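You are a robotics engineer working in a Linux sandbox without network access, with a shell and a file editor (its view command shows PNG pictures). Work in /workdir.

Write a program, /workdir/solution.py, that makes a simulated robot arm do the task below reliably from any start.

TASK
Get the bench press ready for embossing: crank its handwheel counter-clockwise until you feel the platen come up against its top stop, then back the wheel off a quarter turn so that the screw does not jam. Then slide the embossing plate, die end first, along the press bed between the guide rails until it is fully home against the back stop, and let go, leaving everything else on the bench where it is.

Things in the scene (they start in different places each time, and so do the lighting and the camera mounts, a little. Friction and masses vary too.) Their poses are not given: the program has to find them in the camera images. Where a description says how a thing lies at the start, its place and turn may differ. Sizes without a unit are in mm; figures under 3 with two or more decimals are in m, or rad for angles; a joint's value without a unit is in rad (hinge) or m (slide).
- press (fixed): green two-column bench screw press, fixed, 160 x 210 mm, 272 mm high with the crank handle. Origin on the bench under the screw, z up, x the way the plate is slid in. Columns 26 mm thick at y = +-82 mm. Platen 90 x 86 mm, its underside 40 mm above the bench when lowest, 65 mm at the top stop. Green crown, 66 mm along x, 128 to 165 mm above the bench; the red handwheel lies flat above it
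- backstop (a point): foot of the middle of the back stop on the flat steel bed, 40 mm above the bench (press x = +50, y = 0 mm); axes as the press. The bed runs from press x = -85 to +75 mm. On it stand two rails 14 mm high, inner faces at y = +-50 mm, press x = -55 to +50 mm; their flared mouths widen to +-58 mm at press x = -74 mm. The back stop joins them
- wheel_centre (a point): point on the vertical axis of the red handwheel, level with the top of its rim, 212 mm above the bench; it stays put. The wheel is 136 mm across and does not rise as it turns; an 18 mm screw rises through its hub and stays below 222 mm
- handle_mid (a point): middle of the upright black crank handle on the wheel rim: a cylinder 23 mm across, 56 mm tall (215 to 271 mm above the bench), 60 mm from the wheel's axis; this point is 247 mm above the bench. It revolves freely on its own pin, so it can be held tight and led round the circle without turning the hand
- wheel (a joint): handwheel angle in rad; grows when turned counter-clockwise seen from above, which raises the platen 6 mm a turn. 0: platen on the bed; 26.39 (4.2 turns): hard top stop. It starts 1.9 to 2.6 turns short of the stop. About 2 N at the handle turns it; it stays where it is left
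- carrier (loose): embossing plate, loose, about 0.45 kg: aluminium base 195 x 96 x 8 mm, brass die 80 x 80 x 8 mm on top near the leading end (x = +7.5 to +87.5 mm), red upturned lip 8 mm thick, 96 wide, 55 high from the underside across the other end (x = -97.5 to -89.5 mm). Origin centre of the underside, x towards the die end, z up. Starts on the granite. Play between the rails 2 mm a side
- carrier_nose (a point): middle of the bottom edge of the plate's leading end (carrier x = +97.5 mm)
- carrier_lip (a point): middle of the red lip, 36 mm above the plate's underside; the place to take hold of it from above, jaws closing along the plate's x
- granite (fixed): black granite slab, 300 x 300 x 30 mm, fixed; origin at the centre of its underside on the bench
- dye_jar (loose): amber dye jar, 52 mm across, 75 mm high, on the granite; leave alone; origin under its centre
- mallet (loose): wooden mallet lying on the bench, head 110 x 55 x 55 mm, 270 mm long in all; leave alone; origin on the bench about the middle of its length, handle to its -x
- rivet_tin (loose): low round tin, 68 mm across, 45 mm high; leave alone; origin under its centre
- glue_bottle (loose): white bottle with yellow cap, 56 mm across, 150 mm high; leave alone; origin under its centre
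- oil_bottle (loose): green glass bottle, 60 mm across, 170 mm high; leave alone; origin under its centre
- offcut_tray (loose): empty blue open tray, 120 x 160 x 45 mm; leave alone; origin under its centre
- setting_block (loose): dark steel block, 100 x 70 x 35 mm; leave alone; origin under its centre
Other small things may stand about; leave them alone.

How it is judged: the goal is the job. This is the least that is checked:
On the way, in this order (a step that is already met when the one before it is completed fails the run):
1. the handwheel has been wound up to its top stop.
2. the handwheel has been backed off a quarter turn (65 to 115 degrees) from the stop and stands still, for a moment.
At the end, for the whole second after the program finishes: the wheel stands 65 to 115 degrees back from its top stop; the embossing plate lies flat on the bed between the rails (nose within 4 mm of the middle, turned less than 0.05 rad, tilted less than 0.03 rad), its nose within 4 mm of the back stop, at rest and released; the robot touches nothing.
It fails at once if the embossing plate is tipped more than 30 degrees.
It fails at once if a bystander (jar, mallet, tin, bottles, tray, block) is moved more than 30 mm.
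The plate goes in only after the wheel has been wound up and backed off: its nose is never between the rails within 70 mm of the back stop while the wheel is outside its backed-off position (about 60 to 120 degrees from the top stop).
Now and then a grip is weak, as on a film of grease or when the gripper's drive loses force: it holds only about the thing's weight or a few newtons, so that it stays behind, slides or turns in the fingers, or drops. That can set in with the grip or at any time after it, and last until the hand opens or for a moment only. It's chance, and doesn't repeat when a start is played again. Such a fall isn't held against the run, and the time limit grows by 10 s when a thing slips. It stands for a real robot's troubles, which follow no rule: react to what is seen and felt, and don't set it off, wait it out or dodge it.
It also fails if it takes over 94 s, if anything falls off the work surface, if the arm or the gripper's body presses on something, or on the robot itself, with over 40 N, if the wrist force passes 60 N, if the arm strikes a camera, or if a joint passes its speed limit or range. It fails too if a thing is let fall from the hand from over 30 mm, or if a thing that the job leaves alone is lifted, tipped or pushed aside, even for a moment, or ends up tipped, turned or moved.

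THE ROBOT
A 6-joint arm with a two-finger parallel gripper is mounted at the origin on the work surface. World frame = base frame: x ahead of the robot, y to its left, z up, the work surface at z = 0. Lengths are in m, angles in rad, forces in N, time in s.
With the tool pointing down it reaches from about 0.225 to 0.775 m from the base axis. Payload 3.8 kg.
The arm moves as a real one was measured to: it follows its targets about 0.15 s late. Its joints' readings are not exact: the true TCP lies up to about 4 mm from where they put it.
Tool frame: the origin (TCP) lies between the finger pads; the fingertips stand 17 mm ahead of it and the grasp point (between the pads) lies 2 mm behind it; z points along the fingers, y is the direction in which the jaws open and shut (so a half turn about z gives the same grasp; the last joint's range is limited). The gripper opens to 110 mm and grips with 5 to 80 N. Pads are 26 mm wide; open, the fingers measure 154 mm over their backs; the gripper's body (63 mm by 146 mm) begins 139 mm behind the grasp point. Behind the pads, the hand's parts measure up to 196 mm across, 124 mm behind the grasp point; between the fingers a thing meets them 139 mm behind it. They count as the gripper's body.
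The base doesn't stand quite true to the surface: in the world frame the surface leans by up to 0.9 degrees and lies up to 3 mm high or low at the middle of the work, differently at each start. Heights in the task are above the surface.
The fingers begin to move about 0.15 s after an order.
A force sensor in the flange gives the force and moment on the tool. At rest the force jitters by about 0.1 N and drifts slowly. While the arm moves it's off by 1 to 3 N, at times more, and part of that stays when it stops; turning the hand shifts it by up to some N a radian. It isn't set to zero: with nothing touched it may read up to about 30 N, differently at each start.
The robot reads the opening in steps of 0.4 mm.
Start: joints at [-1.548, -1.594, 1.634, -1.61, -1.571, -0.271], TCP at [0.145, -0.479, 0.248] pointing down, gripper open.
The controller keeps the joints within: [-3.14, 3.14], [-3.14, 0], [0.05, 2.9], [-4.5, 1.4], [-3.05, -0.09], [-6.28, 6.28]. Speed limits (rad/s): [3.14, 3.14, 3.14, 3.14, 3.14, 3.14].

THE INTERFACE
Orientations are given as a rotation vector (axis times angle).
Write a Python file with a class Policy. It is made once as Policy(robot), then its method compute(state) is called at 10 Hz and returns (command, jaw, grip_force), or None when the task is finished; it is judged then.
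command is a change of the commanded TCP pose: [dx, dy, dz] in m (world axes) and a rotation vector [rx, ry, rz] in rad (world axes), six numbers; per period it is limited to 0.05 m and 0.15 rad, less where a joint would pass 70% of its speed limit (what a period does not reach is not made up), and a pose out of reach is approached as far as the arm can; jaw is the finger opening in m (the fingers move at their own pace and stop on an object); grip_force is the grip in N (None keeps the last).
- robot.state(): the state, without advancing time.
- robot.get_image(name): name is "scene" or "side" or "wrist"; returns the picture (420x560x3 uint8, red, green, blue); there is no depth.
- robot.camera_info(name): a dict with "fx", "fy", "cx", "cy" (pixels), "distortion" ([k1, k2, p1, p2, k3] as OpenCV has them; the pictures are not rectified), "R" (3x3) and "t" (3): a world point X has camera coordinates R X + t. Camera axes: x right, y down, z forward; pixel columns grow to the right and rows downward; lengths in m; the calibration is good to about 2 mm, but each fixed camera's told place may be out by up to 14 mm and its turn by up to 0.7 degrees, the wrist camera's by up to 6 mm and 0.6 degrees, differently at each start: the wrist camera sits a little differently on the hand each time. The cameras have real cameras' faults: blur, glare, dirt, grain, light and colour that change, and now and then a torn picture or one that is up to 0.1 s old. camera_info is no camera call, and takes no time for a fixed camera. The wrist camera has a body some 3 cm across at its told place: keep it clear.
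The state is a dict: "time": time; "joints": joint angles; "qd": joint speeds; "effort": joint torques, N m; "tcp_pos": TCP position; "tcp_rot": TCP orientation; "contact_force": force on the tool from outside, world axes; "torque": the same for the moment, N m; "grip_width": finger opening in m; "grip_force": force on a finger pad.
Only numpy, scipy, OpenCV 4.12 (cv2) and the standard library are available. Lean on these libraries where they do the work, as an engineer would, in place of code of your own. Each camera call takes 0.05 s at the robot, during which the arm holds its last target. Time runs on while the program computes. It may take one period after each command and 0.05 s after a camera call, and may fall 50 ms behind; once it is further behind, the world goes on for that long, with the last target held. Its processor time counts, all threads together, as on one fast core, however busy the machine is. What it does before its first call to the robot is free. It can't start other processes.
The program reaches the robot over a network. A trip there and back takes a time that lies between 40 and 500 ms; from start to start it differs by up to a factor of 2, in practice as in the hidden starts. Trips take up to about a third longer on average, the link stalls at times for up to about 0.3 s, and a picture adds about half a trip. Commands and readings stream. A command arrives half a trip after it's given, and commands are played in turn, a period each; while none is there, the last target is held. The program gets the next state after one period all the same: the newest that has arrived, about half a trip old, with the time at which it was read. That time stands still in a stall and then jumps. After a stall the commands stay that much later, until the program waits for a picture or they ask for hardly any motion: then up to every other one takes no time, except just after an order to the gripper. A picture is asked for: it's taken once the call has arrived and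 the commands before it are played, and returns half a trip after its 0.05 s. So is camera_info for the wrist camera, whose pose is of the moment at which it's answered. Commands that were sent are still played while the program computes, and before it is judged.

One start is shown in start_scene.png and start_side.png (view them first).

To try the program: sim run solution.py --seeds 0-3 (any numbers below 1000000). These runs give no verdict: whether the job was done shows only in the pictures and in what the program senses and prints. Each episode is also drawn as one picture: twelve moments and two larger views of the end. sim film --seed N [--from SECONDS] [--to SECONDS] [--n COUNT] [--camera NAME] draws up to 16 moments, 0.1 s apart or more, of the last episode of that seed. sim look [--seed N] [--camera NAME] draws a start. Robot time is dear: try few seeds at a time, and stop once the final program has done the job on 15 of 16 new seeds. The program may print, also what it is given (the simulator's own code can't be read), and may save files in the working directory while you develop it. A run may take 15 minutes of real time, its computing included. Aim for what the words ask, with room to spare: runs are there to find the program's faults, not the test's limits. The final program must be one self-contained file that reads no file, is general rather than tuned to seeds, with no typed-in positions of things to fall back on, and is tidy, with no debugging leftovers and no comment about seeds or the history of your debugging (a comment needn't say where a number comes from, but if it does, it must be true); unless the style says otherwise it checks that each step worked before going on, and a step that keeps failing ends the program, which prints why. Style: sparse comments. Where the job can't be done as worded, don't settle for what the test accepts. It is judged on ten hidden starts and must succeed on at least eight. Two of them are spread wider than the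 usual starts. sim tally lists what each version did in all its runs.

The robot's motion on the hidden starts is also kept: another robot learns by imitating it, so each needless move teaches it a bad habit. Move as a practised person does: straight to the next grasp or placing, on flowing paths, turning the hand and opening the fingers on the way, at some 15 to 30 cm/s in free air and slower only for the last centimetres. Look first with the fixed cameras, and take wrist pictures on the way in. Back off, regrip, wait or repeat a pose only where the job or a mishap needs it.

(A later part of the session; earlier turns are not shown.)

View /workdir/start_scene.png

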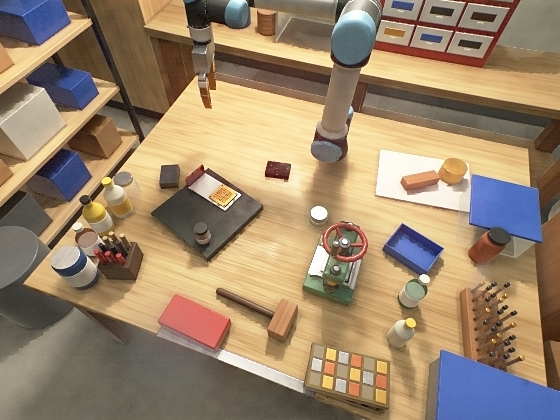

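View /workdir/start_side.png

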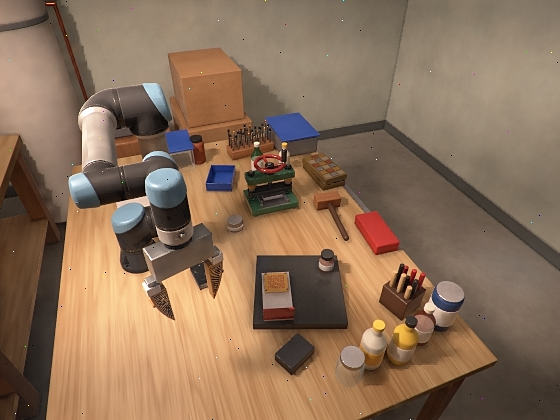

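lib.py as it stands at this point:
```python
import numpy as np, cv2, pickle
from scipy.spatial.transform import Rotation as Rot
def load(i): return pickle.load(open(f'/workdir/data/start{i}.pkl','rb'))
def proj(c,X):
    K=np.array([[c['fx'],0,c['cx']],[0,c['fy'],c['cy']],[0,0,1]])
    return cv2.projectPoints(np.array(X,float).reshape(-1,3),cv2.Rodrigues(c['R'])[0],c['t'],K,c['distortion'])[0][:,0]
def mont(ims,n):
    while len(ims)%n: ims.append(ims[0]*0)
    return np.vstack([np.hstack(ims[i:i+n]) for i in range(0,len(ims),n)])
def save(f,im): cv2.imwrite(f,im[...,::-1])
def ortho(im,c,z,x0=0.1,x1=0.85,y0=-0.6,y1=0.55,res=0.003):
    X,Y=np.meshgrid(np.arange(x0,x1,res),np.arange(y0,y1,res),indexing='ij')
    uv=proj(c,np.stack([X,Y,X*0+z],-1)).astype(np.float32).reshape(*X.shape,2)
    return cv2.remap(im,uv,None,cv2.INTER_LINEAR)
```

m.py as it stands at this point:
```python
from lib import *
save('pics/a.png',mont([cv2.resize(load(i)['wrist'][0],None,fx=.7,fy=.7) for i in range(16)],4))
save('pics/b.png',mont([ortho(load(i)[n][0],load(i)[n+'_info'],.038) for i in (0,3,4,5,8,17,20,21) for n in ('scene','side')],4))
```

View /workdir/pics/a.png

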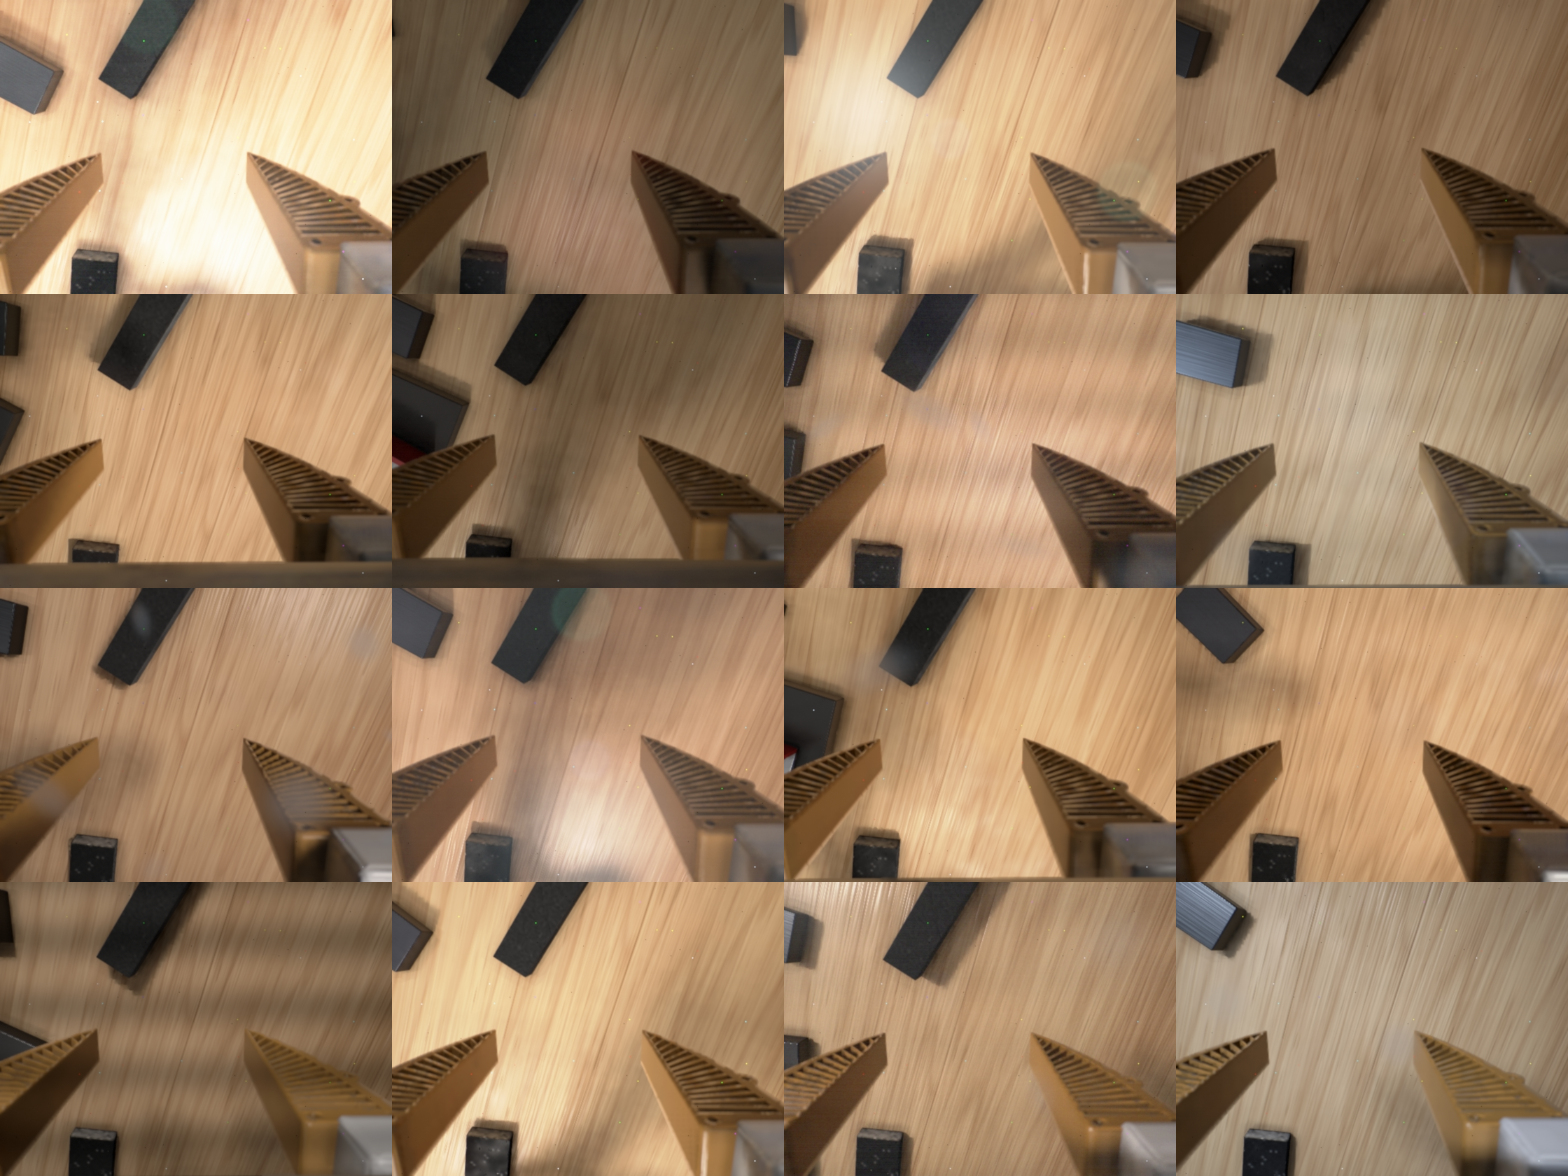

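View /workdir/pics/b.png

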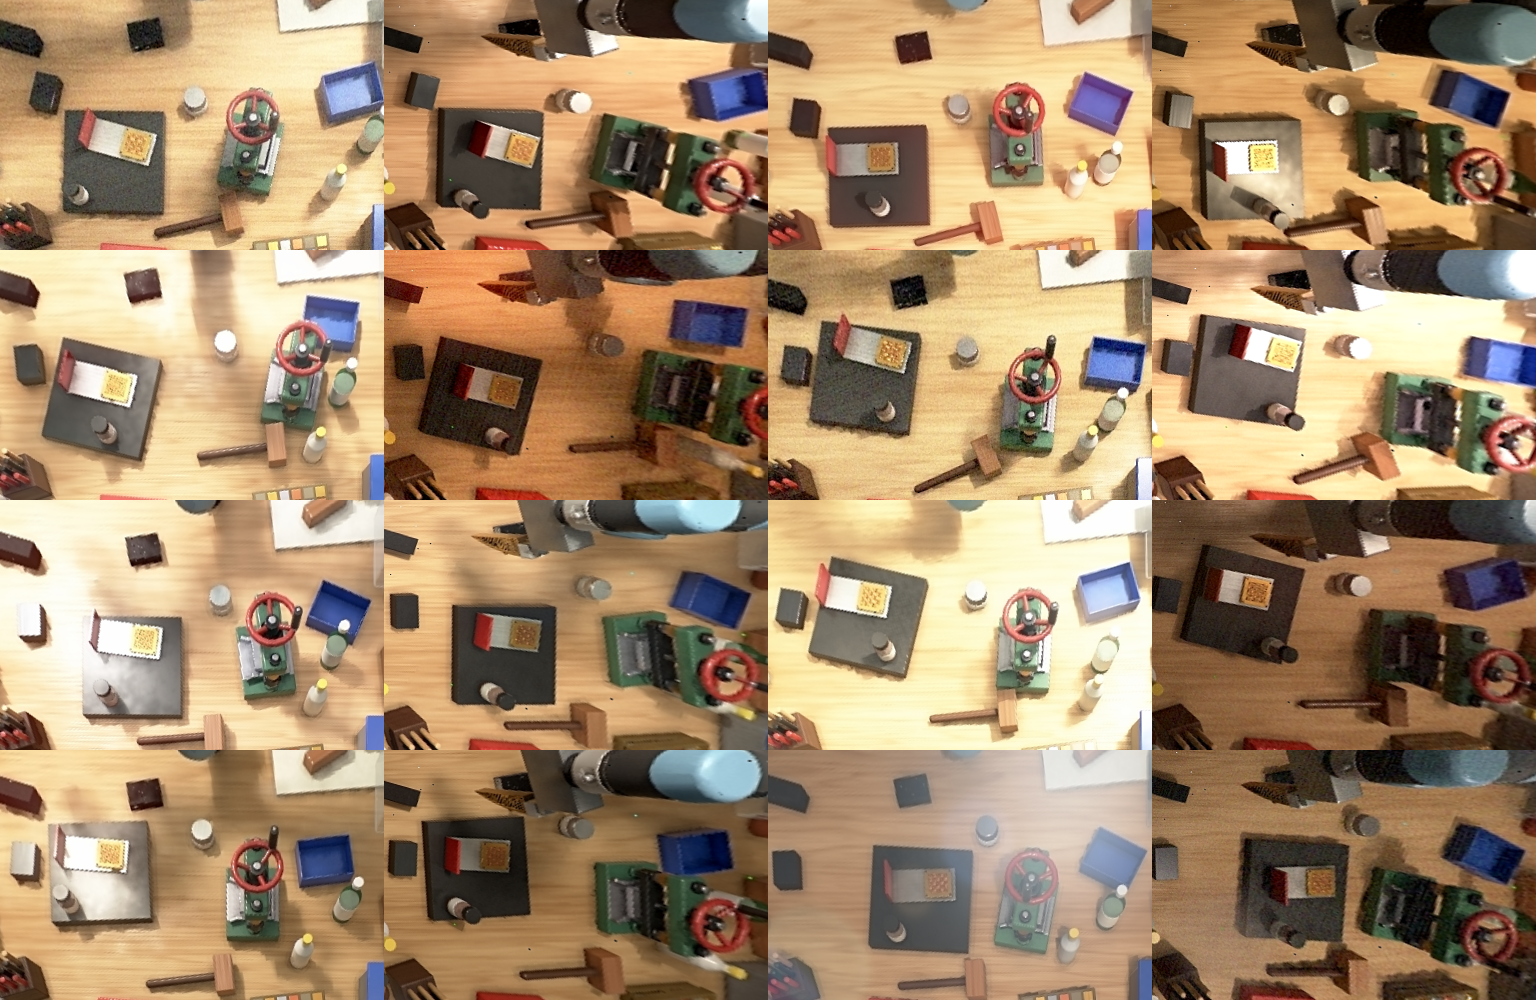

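```bash
cd /workdir; cat > coarse.py <<'E'
import numpy as np, cv2
from scipy.spatial.transform import Rotation as Rot
cv2.setNumThreads(1)
def rz(a): return Rot.from_rotvec([0,0,a]).as_matrix()
class View:
    def __init__(s,img,info):
        s.img=img; s.R=np.array(info['R']); s.pos=-s.R.T@info['t']; s.info=info
        l=np.log(cv2.GaussianBlur(img.astype(np.float32),(0,0),.7)+12)
        r,g,b=cv2.split(l)
        s.feat=cv2.merge([(r+g+b)/3*.5, r-g-.5*np.maximum(g-b,0), g-b])
    def project(s,X):
        c=s.info; p=(X-s.pos)@s.R.T; x=p[...,0]/p[...,2]; y=p[...,1]/p[...,2]
        k1,k2,p1,p2,k3=c['distortion']; r=np.minimum(x*x+y*y,1.5); f=1+r*(k1+r*(k2+r*k3))
        return np.stack([c['fx']*(x*f+2*p1*x*y+p2*(r+2*x*x))+c['cx'],c['fy']*(y*f+p1*(r+2*y*y)+2*p2*x*y)+c['cy']],-1)
    def plan(s,z,res):
        X,Y=np.meshgrid(np.arange(0.05,.9,res),np.arange(-.75,.75,res),indexing='ij')
        P=np.stack([X,Y,X*0+z],-1)
        return cv2.remap(s.feat,s.project(P).astype(np.float32),None,cv2.INTER_LINEAR,borderMode=cv2.BORDER_REPLICATE),P
def match(im,t,floor):
    n=t.shape[0]; t=t-t.mean((0,1)); t/=np.linalg.norm(t)
    im=cv2.copyMakeBorder(im,*[n//2]*4,cv2.BORDER_REPLICATE)
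    return cv2.matchTemplate(im,t,cv2.TM_CCOEFF_NORMED)
def agree(maps,P,res):
    k=int(.035/res)
    tot=maps[0]+np.array([cv2.dilate(m,np.ones((2*k+1,)*2)) for m in maps[1]])
    a,i,j=np.unravel_index(tot.argmax(),tot.shape)
    w=np.s_[max(i-k,0):i+k+1,max(j-k,0):j+k+1]
    q=P[w].reshape(-1,3)[maps[1][a][w].argmax()]
    t2=tot.copy(); t2[:,max(i-2*k,0):i+2*k,max(j-2*k,0):j+2*k]=0
    return a,P[i,j],q,tot.max(),t2.max()
def wheel(views):
    res=.003; g=np.arange(-27,28)*res; r=np.hypot(*np.meshgrid(g,g))
    t=np.exp(-((r-.061)/.007)**2).astype(np.float32)
    maps=[]
    for v in views:
        im,P=v.plan(.206,res); maps.append(match(im[...,1].copy(),t,0)[None])
    return agree(maps,P,res)
def plate(views):
    res=.006;n=24; yaws=np.radians(np.arange(0,360,10)); maps=[]
    for v in views:
        im,P=v.plan(.04,res); ray=np.array([.5,-.2,.04])-v.pos; ray/=ray[2]; ms=[]
        for a in yaws:
            t=np.zeros((2*n+1,2*n+1,3),np.float32)
            for x0,z0,x1,z1,w,col in ((-.0975,.008,.0975,.008,.048,(.5,0,0)),(.0075,.016,.0875,.016,.04,(.45,0,.7)),(-.094,0,-.094,.055,.048,(.15,.8,0)),(-.0975,.055,-.0895,.055,.048,(.15,.8,0))):
                q=np.array([[x0,-w,z0],[x1,-w,z1],[x1,w,z1],[x0,w,z0]])@rz(a).T-[0,0,.01]
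                q-=q[:,2:]*ray
                cv2.fillConvexPoly(t,np.round((q[:,[1,0]]/res+n)*16).astype(np.int32),col,shift=4)
            ms.append(match(im,cv2.GaussianBlur(t,(0,0),.8),0))
        maps.append(np.array(ms))
    a,*r=agree(maps,P,res)
    return yaws[a],*r
E
cat > m.py <<'E'
from lib import *
from coarse import *
import time
np.set_printoptions(precision=3,suppress=True)
for i in range(24):
    d=load(i); t=time.process_time(); vs=[View(d[n][0],d[n+'_info']) for n in('scene','side')]
    w=wheel(vs); t1=time.process_time();p=plate(vs)
    print(i,w[1][:2],(w[2]-w[1])[:2],'%.2f %.2f'%w[3:],'|',round(np.degrees(p[0])),p[1][:2],(p[2]-p[1])[:2],'%.2f %.2f'%p[3:],'%.2f %.2f'%(t1-t,time.process_time()-t1))
E
python3 m.py
```

```text
0 [0.557 0.153] [ 0.009 -0.006] 1.33 0.49 | 70 [ 0.524 -0.246] [0.012 0.   ] 1.25 0.74 0.06 0.66
1 [0.581 0.204] [-0.015 -0.024] 1.25 0.54 | 100 [ 0.518 -0.288] [-0.018 -0.024] 0.87 0.68 0.03 0.65
2 [0.548 0.162] [0.012 0.006] 1.24 0.57 | 70 [ 0.548 -0.246] [ 0.006 -0.012] 1.18 0.72 0.02 0.63
3 [0.542 0.147] [-0.009 -0.027] 1.15 0.69 | 90 [ 0.578 -0.306] [ 0.    -0.018] 0.88 0.60 0.02 0.67
4 [0.515 0.285] [ 0.006 -0.006] 1.24 0.55 | 80 [ 0.5 -0.3] [0.006 0.006] 1.26 0.73 0.04 0.68
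5 [0.584 0.186] [0.003 0.024] 1.32 0.65 | 70 [ 0.398 -0.282] [-0.006  0.012] 1.07 0.70 0.02 0.66
6 [0.575 0.159] [0.009 0.015] 1.36 0.52 | 100 [ 0.476 -0.252] [0.006 0.012] 1.02 0.70 0.02 0.66
7 [0.56 0.21] [0.003 0.006] 1.34 0.57 | 90 [ 0.53  -0.174] [0. 0.] 1.31 0.69 0.02 0.66
8 [0.575 0.204] [-0.024 -0.027] 1.17 0.64 | 80 [ 0.518 -0.216] [-0.018 -0.018] 1.09 0.65 0.02 0.66
9 [0.56  0.252] [-0.018 -0.006] 1.25 0.52 | 80 [ 0.554 -0.264] [-0.012 -0.006] 1.07 0.68 0.02 0.66
10 [0.602 0.156] [-0.003  0.021] 1.37 0.64 | 80 [ 0.422 -0.252] [-0.012  0.006] 0.98 0.64 0.02 0.66
11 [0.533 0.162] [0.006 0.018] 1.33 0.59 | 80 [ 0.566 -0.246] [0.012 0.012] 1.32 0.79 0.02 0.65
12 [0.557 0.204] [-0.03   0.009] 1.20 0.56 | 80 [ 0.47  -0.204] [-0.024  0.006] 1.31 0.70 0.02 0.65
13 [0.581 0.246] [-0.009 -0.006] 1.30 0.70 | 100 [ 0.56  -0.186] [-0.012  0.   ] 1.22 0.67 0.02 0.66
14 [0.587 0.171] [-0.015 -0.03 ] 1.30 0.61 | 90 [ 0.434 -0.174] [-0.012 -0.024] 1.27 0.63 0.02 0.65
15 [0.581 0.198] [-0.006 -0.012] 1.38 0.59 | 110 [ 0.482 -0.168] [-0.012 -0.018] 0.99 0.70 0.02 0.66
16 [0.581 0.177] [-0.009 -0.018] 1.34 0.49 | 110 [ 0.536 -0.24 ] [-0.006 -0.024] 1.04 0.66 0.02 0.65
17 [0.557 0.171] [-0.018 -0.006] 1.33 0.56 | 80 [ 0.386 -0.336] [-0.024 -0.012] 1.21 0.68 0.02 0.65
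18 [0.566 0.195] [-0.006  0.027] 1.33 0.72 | 110 [ 0.518 -0.222] [-0.012  0.006] 0.95 0.75 0.02 0.65
19 [0.545 0.207] [0.015 0.   ] 1.24 0.55 | 90 [ 0.47  -0.204] [0.018 0.   ] 1.18 0.72 0.02 0.65
20 [0.554 0.165] [-0.012 -0.018] 1.31 0.53 | 90 [ 0.422 -0.318] [-0.012 -0.006] 1.12 0.67 0.02 0.65
21 [0.584 0.18 ] [-0.009 -0.027] 1.27 0.53 | 90 [ 0.512 -0.138] [-0.012 -0.012] 1.16 0.72 0.03 0.67
22 [0.548 0.153] [0.006 0.003] 1.21 0.51 | 90 [ 0.404 -0.18 ] [ 0.    -0.006] 1.10 0.62 0.02 0.66
23 [0.572 0.189] [-0.018 -0.018] 1.33 0.53 | 90 [ 0.482 -0.216] [-0.012 -0.018] 1.31 0.66 0.02 0.67
```

```bash
cd /workdir; cat coarse.py > probe1.py; cat >> probe1.py <<'E'
import pickle
def down(a): return Rot.from_matrix(rz(a)@np.array([[0,1,0],[1,0,0],[0,0,-1.]]))
class Policy:
    def __init__(s,r): s.r=r; s.g=s.run(); s.log=[]; s.pics=[]
    def compute(s,st):
        s.st=st
        return next(s.g,None)
    def go(s,p,R,T):
        p0,R0=s.p,s.R; w=(R*R0.inv()).as_rotvec(); n=int(T*10)
        for i in range(1,n+7):
            u=min(i/n,1); u=u*u*(3-2*u); q=p0+u*(p-p0); Q=Rot.from_rotvec(u*w)*R0
            c=np.r_[q-s.p,(Q*s.R.inv()).as_rotvec()]; s.p,s.R=q,Q; s.log.append((s.st,q))
            yield c,.11,40
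        s.pics.append((s.r.get_image('wrist'),s.r.camera_info('wrist'),s.r.state()))
    def run(s):
        s.p=s.st['tcp_pos']; s.R=Rot.from_rotvec(s.st['tcp_rot'])
        vs=[View(s.r.get_image(n),s.r.camera_info(n)) for n in('scene','side')]
        w=wheel(vs); w=(w[1]+w[2])/2*[1,1,0]; a,p,q,*_=plate(vs); p=(p+q)/2*[1,1,0]
        lip=p-rz(a)[:,0]*.0935
        yield from s.go(w+[0,-.14,.33],down(0),2.5)
        yield from s.go(w+[0,0,.33],down(0),1)
        yield from s.go(w+[0,-.12,.33],down(np.pi/2),2)
        yield from s.go(w+[0,-.19,.16],down(np.pi/2),1.5) if False else s.go(w+[0,-.22,.33],down(np.pi/2),1)
        yield from s.go(w+[0,-.21,.13],down(np.pi/2),1.5)
        yield from s.go(lip+[0,.03,.2],down(a),1.5)
        yield from s.go(lip+[0,0,.13],down(a),1)
        fn='/workdir/data/s1_%d.pkl'%(int(abs(vs[0].pos[0])*1e7)%100000)
        pickle.dump((s.pics,s.log),open(fn,'wb')); print(fn)
E
sim run probe1.py --seeds 0-3 > out.txt; cat out.txt; awk '/^seed/{s=$2; sub(":","",s)} /s1_/{system("mv " $1 " data/survey" s ".pkl")}' out.txt
cat > m.py <<'E'
from lib import *
S=[pickle.load(open(f'data/survey{i}.pkl','rb')) for i in range(4)]
save('pics/a.png',mont([S[i][0][k][0] for i in range(3) for k in (0,1,2)],3))
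save('pics/b.png',mont([S[i][0][k][0] for i in range(3) for k in (4,5,6)],3))
np.set_printoptions(precision=4,suppress=True)
for st,q in S[0][1][:48]: print('%.3f'%st['time'],q,st['tcp_pos'],st['contact_force'].round(1),st['torque'].round(2))
E
python3 m.py
```

View /workdir/pics/a.png

View /workdir/pics/b.png

```text
seed 0: ran (18.33 s, 0.64 s of it while the program computed)
  peaks (forces smoothed over 0.04 s; joint_speed as a share of its limit): {'wrist_N': 0.89, 'joint_speed': 0.42}
  printed:
    /workdir/data/s1_85271.pkl
seed 1: ran (18.4 s, 0.63 s of it while the program computed)
  peaks (forces smoothed over 0.04 s; joint_speed as a share of its limit): {'wrist_N': 1.2, 'joint_speed': 0.42}
  printed:
    /workdir/data/s1_81593.pkl
seed 2: ran (18.46 s, 0.68 s of it while the program computed)
  peaks (forces smoothed over 0.04 s; joint_speed as a share of its limit): {'wrist_N': 0.93, 'joint_speed': 0.42}
  printed:
    /workdir/data/s1_19710.pkl
seed 3: ran (18.05 s, 0.67 s of it while the program computed)
  peaks (forces smoothed over 0.04 s; joint_speed as a share of its limit): {'wrist_N': 1.06, 'joint_speed': 0.42}
  printed:
    /workdir/data/s1_98721.pkl
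seed 0 drawn, picture: /workdir/pics/film_28_0.png
seed 1 drawn, picture: /workdir/pics/film_28_1.png
seed 2 drawn, picture: /workdir/pics/film_28_2.png
seed 3 drawn, picture: /workdir/pics/film_28_3.png
4 run
0.000 [ 0.1467 -0.4763  0.2485] [ 0.1448 -0.4786  0.2481] [  5.4  10.4 -17.5] [ 0.36 -0.36 -0.1 ]
0.992 [ 0.1524 -0.4697  0.2496] [ 0.1448 -0.4786  0.2481] [  5.5  10.4 -17.4] [ 0.36 -0.36 -0.09]
1.092 [ 0.1614 -0.4591  0.2513] [ 0.1454 -0.4779  0.2482] [  5.2  10.3 -17.4] [ 0.3  -0.32 -0.12]
1.192 [ 0.1734 -0.445   0.2537] [ 0.1479 -0.475   0.2486] [  4.9   9.8 -17.6] [ 0.28 -0.29 -0.1 ]
1.292 [ 0.1881 -0.4278  0.2566] [ 0.1534 -0.4685  0.2497] [  4.2   9.3 -17.7] [ 0.27 -0.26 -0.08]
1.392 [ 0.2053 -0.4076  0.26  ] [ 0.1622 -0.4583  0.2515] [  4.7  10.5 -18.1] [ 0.28 -0.27 -0.1 ]
1.492 [ 0.2245 -0.3851  0.2638] [ 0.1741 -0.4446  0.2538] [  5.3  10.3 -17.6] [ 0.27 -0.31 -0.1 ]
1.592 [ 0.2455 -0.3605  0.2679] [ 0.1887 -0.4278  0.2567] [  4.7  10.7 -17.2] [ 0.29 -0.28 -0.1 ]
1.692 [ 0.2679 -0.3342  0.2723] [ 0.2058 -0.4081  0.2601] [  5.2   9.5 -18.3] [ 0.28 -0.3  -0.11]
1.792 [ 0.2915 -0.3066  0.2769] [ 0.2249 -0.3859  0.2638] [  4.4  10.5 -18.3] [ 0.3  -0.32 -0.11]
1.892 [ 0.3158 -0.278   0.2817] [ 0.2459 -0.3618  0.2679] [  6.7  10.2 -17.3] [ 0.31 -0.32 -0.11]
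1.992 [ 0.3407 -0.2489  0.2866] [ 0.2682 -0.3358  0.2722] [  5.8  10.5 -17.5] [ 0.3  -0.35 -0.1 ]
2.092 [ 0.3656 -0.2196  0.2915] [ 0.2917 -0.3086  0.2768] [  5.9  10.1 -17.9] [ 0.32 -0.34 -0.1 ]
2.192 [ 0.3905 -0.1905  0.2964] [ 0.3158 -0.2804  0.2815] [  5.1  10.1 -18. ] [ 0.31 -0.37 -0.09]
2.292 [ 0.4148 -0.162   0.3012] [ 0.3405 -0.2516  0.2864] [  6.7  10.7 -17.3] [ 0.31 -0.36 -0.11]
2.392 [ 0.4384 -0.1344  0.3058] [ 0.3653 -0.2226  0.2913] [  5.8   9.3 -18.4] [ 0.34 -0.38 -0.1 ]
2.492 [ 0.4608 -0.1081  0.3102] [ 0.3899 -0.1937  0.2962] [  5.3  10.  -18.2] [ 0.33 -0.38 -0.11]
2.592 [ 0.4818 -0.0835  0.3143] [ 0.414  -0.1653  0.3011] [  5.5   9.9 -17.5] [ 0.32 -0.39 -0.11]
2.692 [ 0.501  -0.0609  0.3181] [ 0.4373 -0.1378  0.3057] [  6.1  10.2 -17.8] [ 0.33 -0.38 -0.09]
2.792 [ 0.5182 -0.0408  0.3215] [ 0.4596 -0.1115  0.3102] [  7.3  10.5 -18.4] [ 0.34 -0.41 -0.11]
2.892 [ 0.5329 -0.0235  0.3244] [ 0.4804 -0.0868  0.3143] [  6.9   8.9 -16.9] [ 0.35 -0.41 -0.09]
2.992 [ 0.5449 -0.0094  0.3267] [ 0.4995 -0.0642  0.318 ] [  6.8   8.9 -17.4] [ 0.36 -0.43 -0.1 ]
3.092 [0.5539 0.0011 0.3285] [ 0.5166 -0.0439  0.3214] [  7.3  11.7 -17.1] [ 0.37 -0.42 -0.11]
3.192 [0.5596 0.0077 0.3296] [ 0.5312 -0.0264  0.3242] [  7.2   9.5 -17.2] [ 0.36 -0.43 -0.12]
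3.292 [0.5615 0.01   0.33  ] [ 0.5432 -0.012   0.3265] [  7.4  10.1 -17.8] [ 0.39 -0.44 -0.12]
3.392 [0.5615 0.01   0.33  ] [ 0.5522 -0.0013  0.3282] [  7.   10.1 -17.2] [ 0.4  -0.44 -0.1 ]
3.492 [0.5615 0.01   0.33  ] [0.5578 0.0055 0.3292] [  7.3  10.8 -17.7] [ 0.4  -0.45 -0.11]
3.592 [0.5615 0.01   0.33  ] [0.5604 0.0086 0.3297] [  7.1  10.4 -17.7] [ 0.36 -0.43 -0.11]
3.692 [0.5615 0.01   0.33  ] [0.5612 0.0096 0.3299] [  7.1   9.7 -17.9] [ 0.29 -0.39 -0.1 ]
3.792 [0.5615 0.01   0.33  ] [0.5614 0.0099 0.33  ] [  7.1   9.7 -17.7] [ 0.29 -0.39 -0.11]
3.892 [0.5615 0.01   0.33  ] [0.5615 0.01   0.33  ] [  7.    9.8 -17.9] [ 0.3  -0.37 -0.09]
3.992 [0.5615 0.0139 0.33  ] [0.5615 0.01   0.33  ] [  7.1  10.  -17.8] [ 0.3  -0.39 -0.11]
4.292 [0.5615 0.0246 0.33  ] [0.5615 0.01   0.33  ] [  6.7   9.7 -17.9] [ 0.29 -0.38 -0.11]
4.392 [0.5615 0.0402 0.33  ] [0.5615 0.0111 0.33  ] [  6.7   9.3 -17.8] [ 0.21 -0.37 -0.11]
4.492 [0.5615 0.0593 0.33  ] [0.5615 0.0159 0.33  ] [  7.1   9.4 -17.9] [ 0.15 -0.37 -0.1 ]
4.592 [0.5615 0.08   0.33  ] [0.5616 0.026  0.33  ] [  7.5   9.  -18.2] [ 0.17 -0.38 -0.1 ]
4.692 [0.5615 0.1007 0.33  ] [0.5617 0.0409 0.33  ] [  6.7   8.3 -17.2] [ 0.21 -0.38 -0.1 ]
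4.792 [0.5615 0.1198 0.33  ] [0.5618 0.059  0.33  ] [  6.8   9.2 -18. ] [ 0.25 -0.38 -0.1 ]
4.892 [0.5615 0.1354 0.33  ] [0.5618 0.079  0.33  ] [  7.5   9.5 -17.3] [ 0.27 -0.4  -0.09]
4.992 [0.5615 0.1461 0.33  ] [0.5618 0.099  0.33  ] [  8.2   9.8 -17.3] [ 0.33 -0.37 -0.11]
5.092 [0.5615 0.15   0.33  ] [0.5618 0.1175 0.33  ] [  6.7  10.2 -18.5] [ 0.35 -0.37 -0.1 ]
5.192 [0.5615 0.15   0.33  ] [0.5617 0.1327 0.33  ] [  6.9   9.2 -17.7] [ 0.38 -0.38 -0.1 ]
5.292 [0.5615 0.15   0.33  ] [0.5616 0.143  0.33  ] [  7.4  10.2 -17.7] [ 0.42 -0.38 -0.12]
5.392 [0.5615 0.15   0.33  ] [0.5615 0.1479 0.33  ] [  6.9  10.5 -17.7] [ 0.38 -0.38 -0.1 ]
5.492 [0.5615 0.15   0.33  ] [0.5615 0.1494 0.33  ] [  7.3   9.5 -17.3] [ 0.3  -0.39 -0.1 ]
5.592 [0.5615 0.15   0.33  ] [0.5615 0.1498 0.33  ] [  6.7   9.7 -17.7] [ 0.3  -0.37 -0.11]
5.692 [0.5615 0.15   0.33  ] [0.5615 0.15   0.33  ] [  7.    9.5 -17.6] [ 0.28 -0.38 -0.1 ]
5.792 [0.5615 0.1491 0.33  ] [0.5615 0.15   0.33  ] [  7.3   9.3 -17.3] [ 0.28 -0.38 -0.1 ]
```

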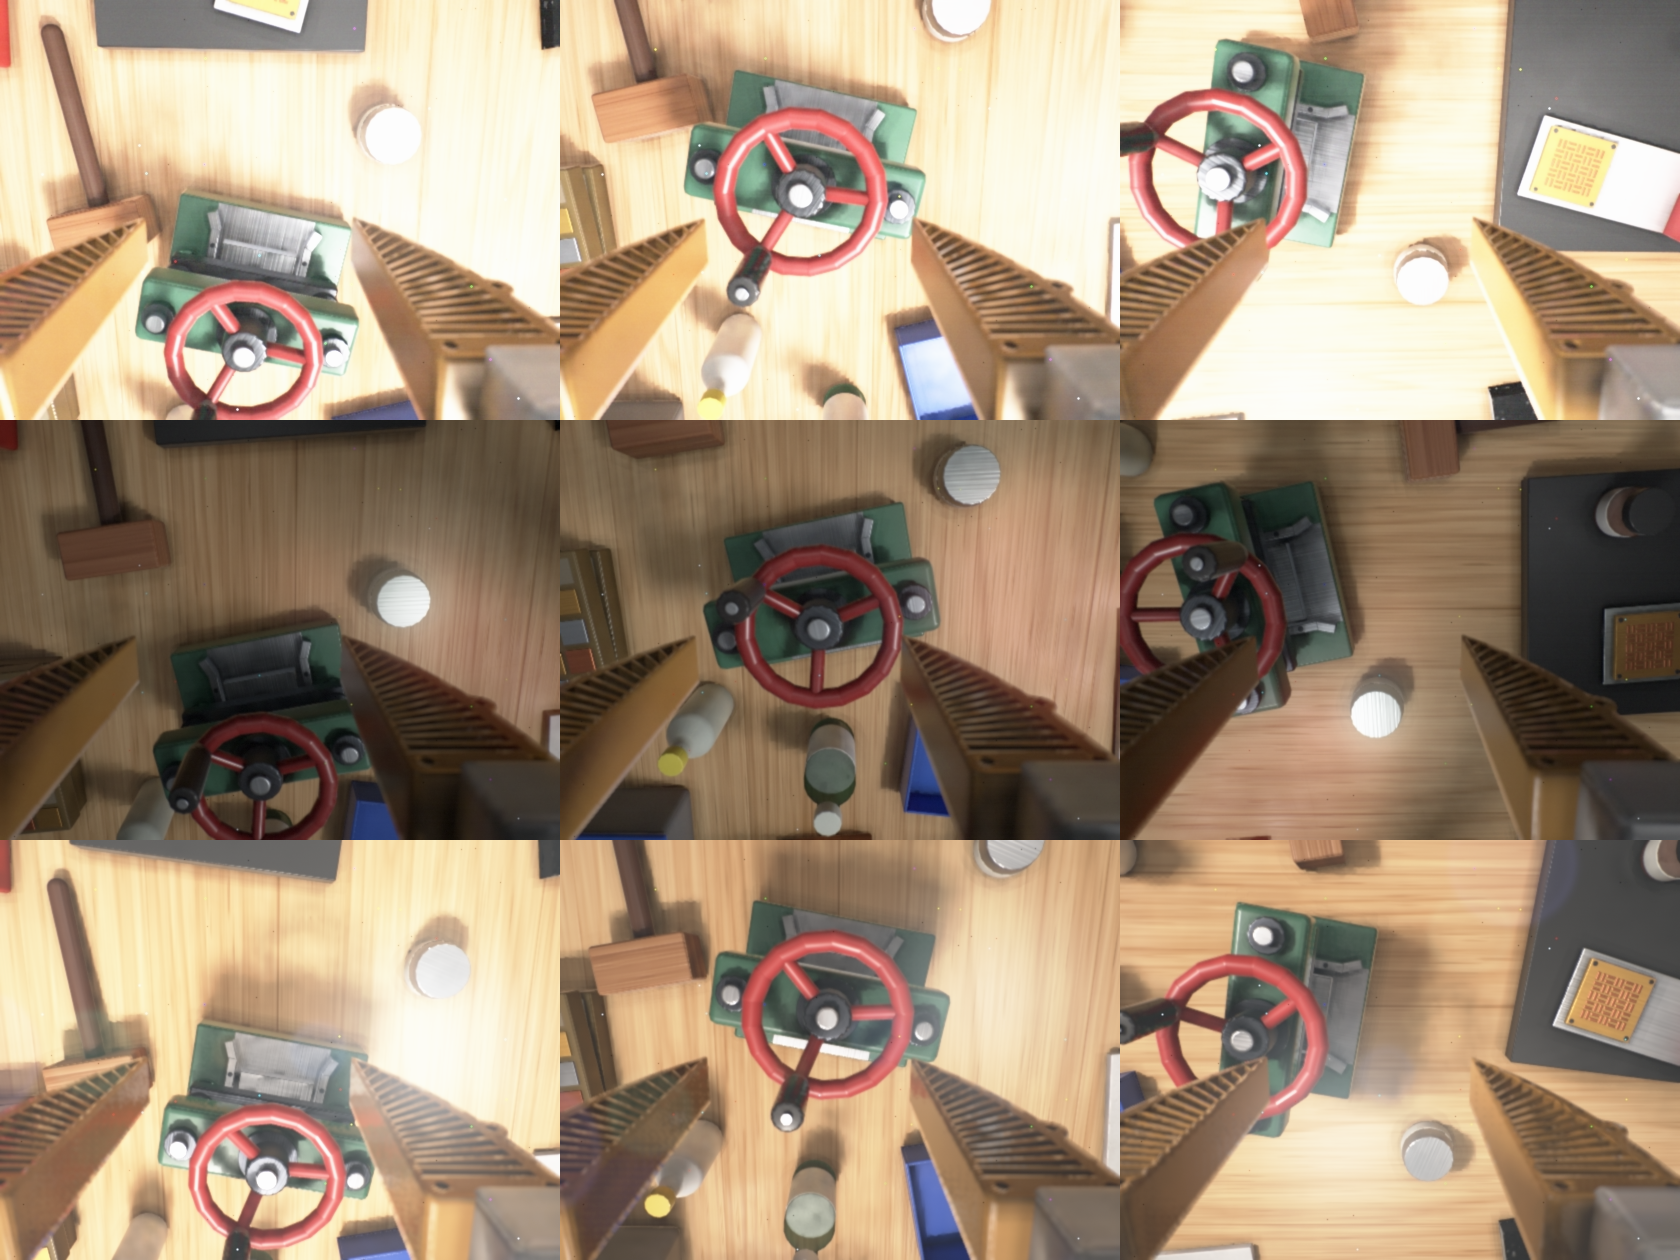

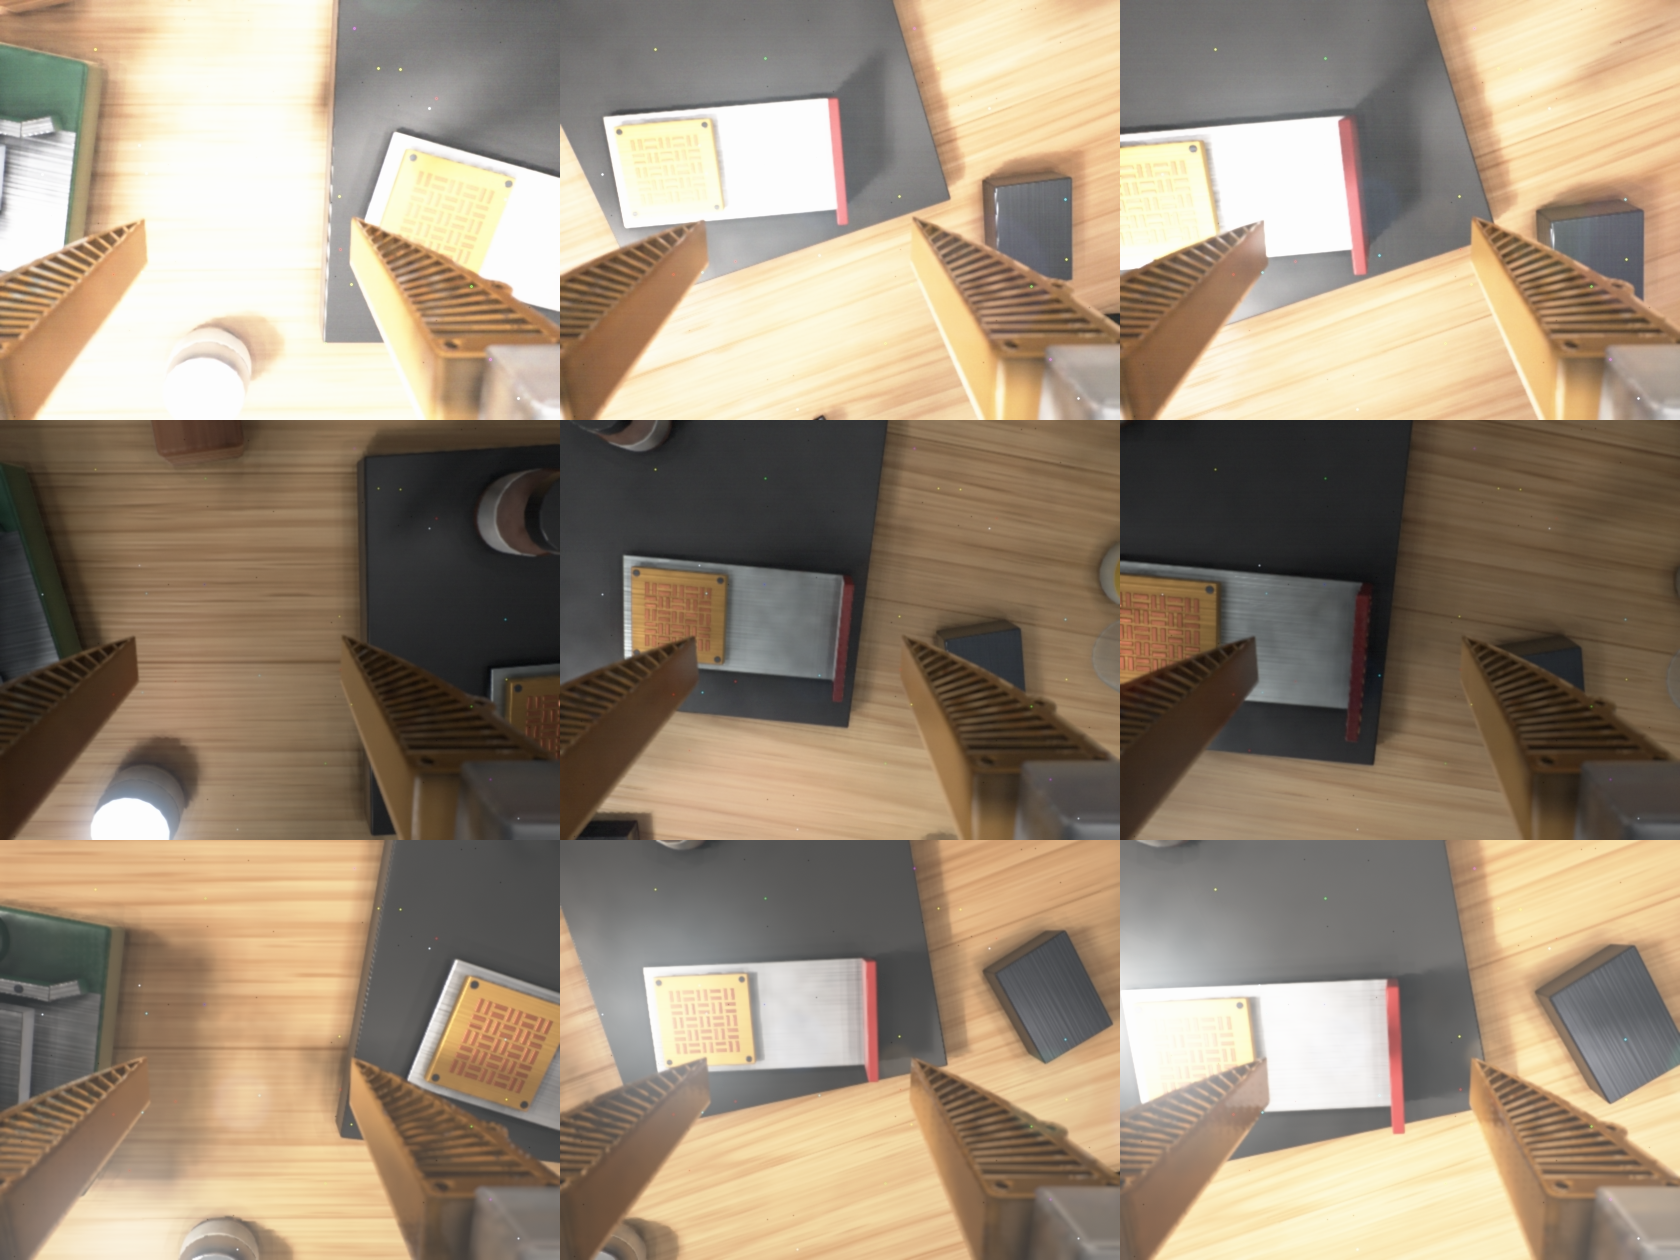

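```bash
cd /workdir; cat > m.py <<'E'
from lib import *
S=[pickle.load(open(f'data/survey{i}.pkl','rb')) for i in range(4)]
def z(im,x,y,w,h,k): return cv2.resize(im[y:y+h,x:x+w],None,fx=k,fy=k,interpolation=cv2.INTER_CUBIC)
im,c,st=S[2][0][5]
Rt=Rot.from_rotvec(st['tcp_rot']).as_matrix()
f=z(im,110,200,280,220,3)
for sy in(-1,1):
  for sx in (-1,1):
    for zz in (.017,0,-.02,-.05,-.08):
        u=proj(c,st['tcp_pos']+Rt@[sx*.013,sy*.0552,zz])[0]; cv2.circle(f,tuple(((u-[110,200]+.5)*3).astype(int)),2,(0,255,255),-1)
save('pics/a.png',mont([z(S[2][0][0][0],120,160,280,220,3),z(S[3][0][1][0],120,50,280,220,3),z(S[3][0][2][0],0,40,280,220,3),f],2))
save('pics/b.png',mont([z(load(i)['side'][0],220,125,110,100,5) for i in (2,7,22)]+[z(load(i)['scene'][0],285,195,110,100,5) for i in (2,10,20)],3))
E
python3 m.py
```

View /workdir/pics/a.png

View /workdir/pics/b.png

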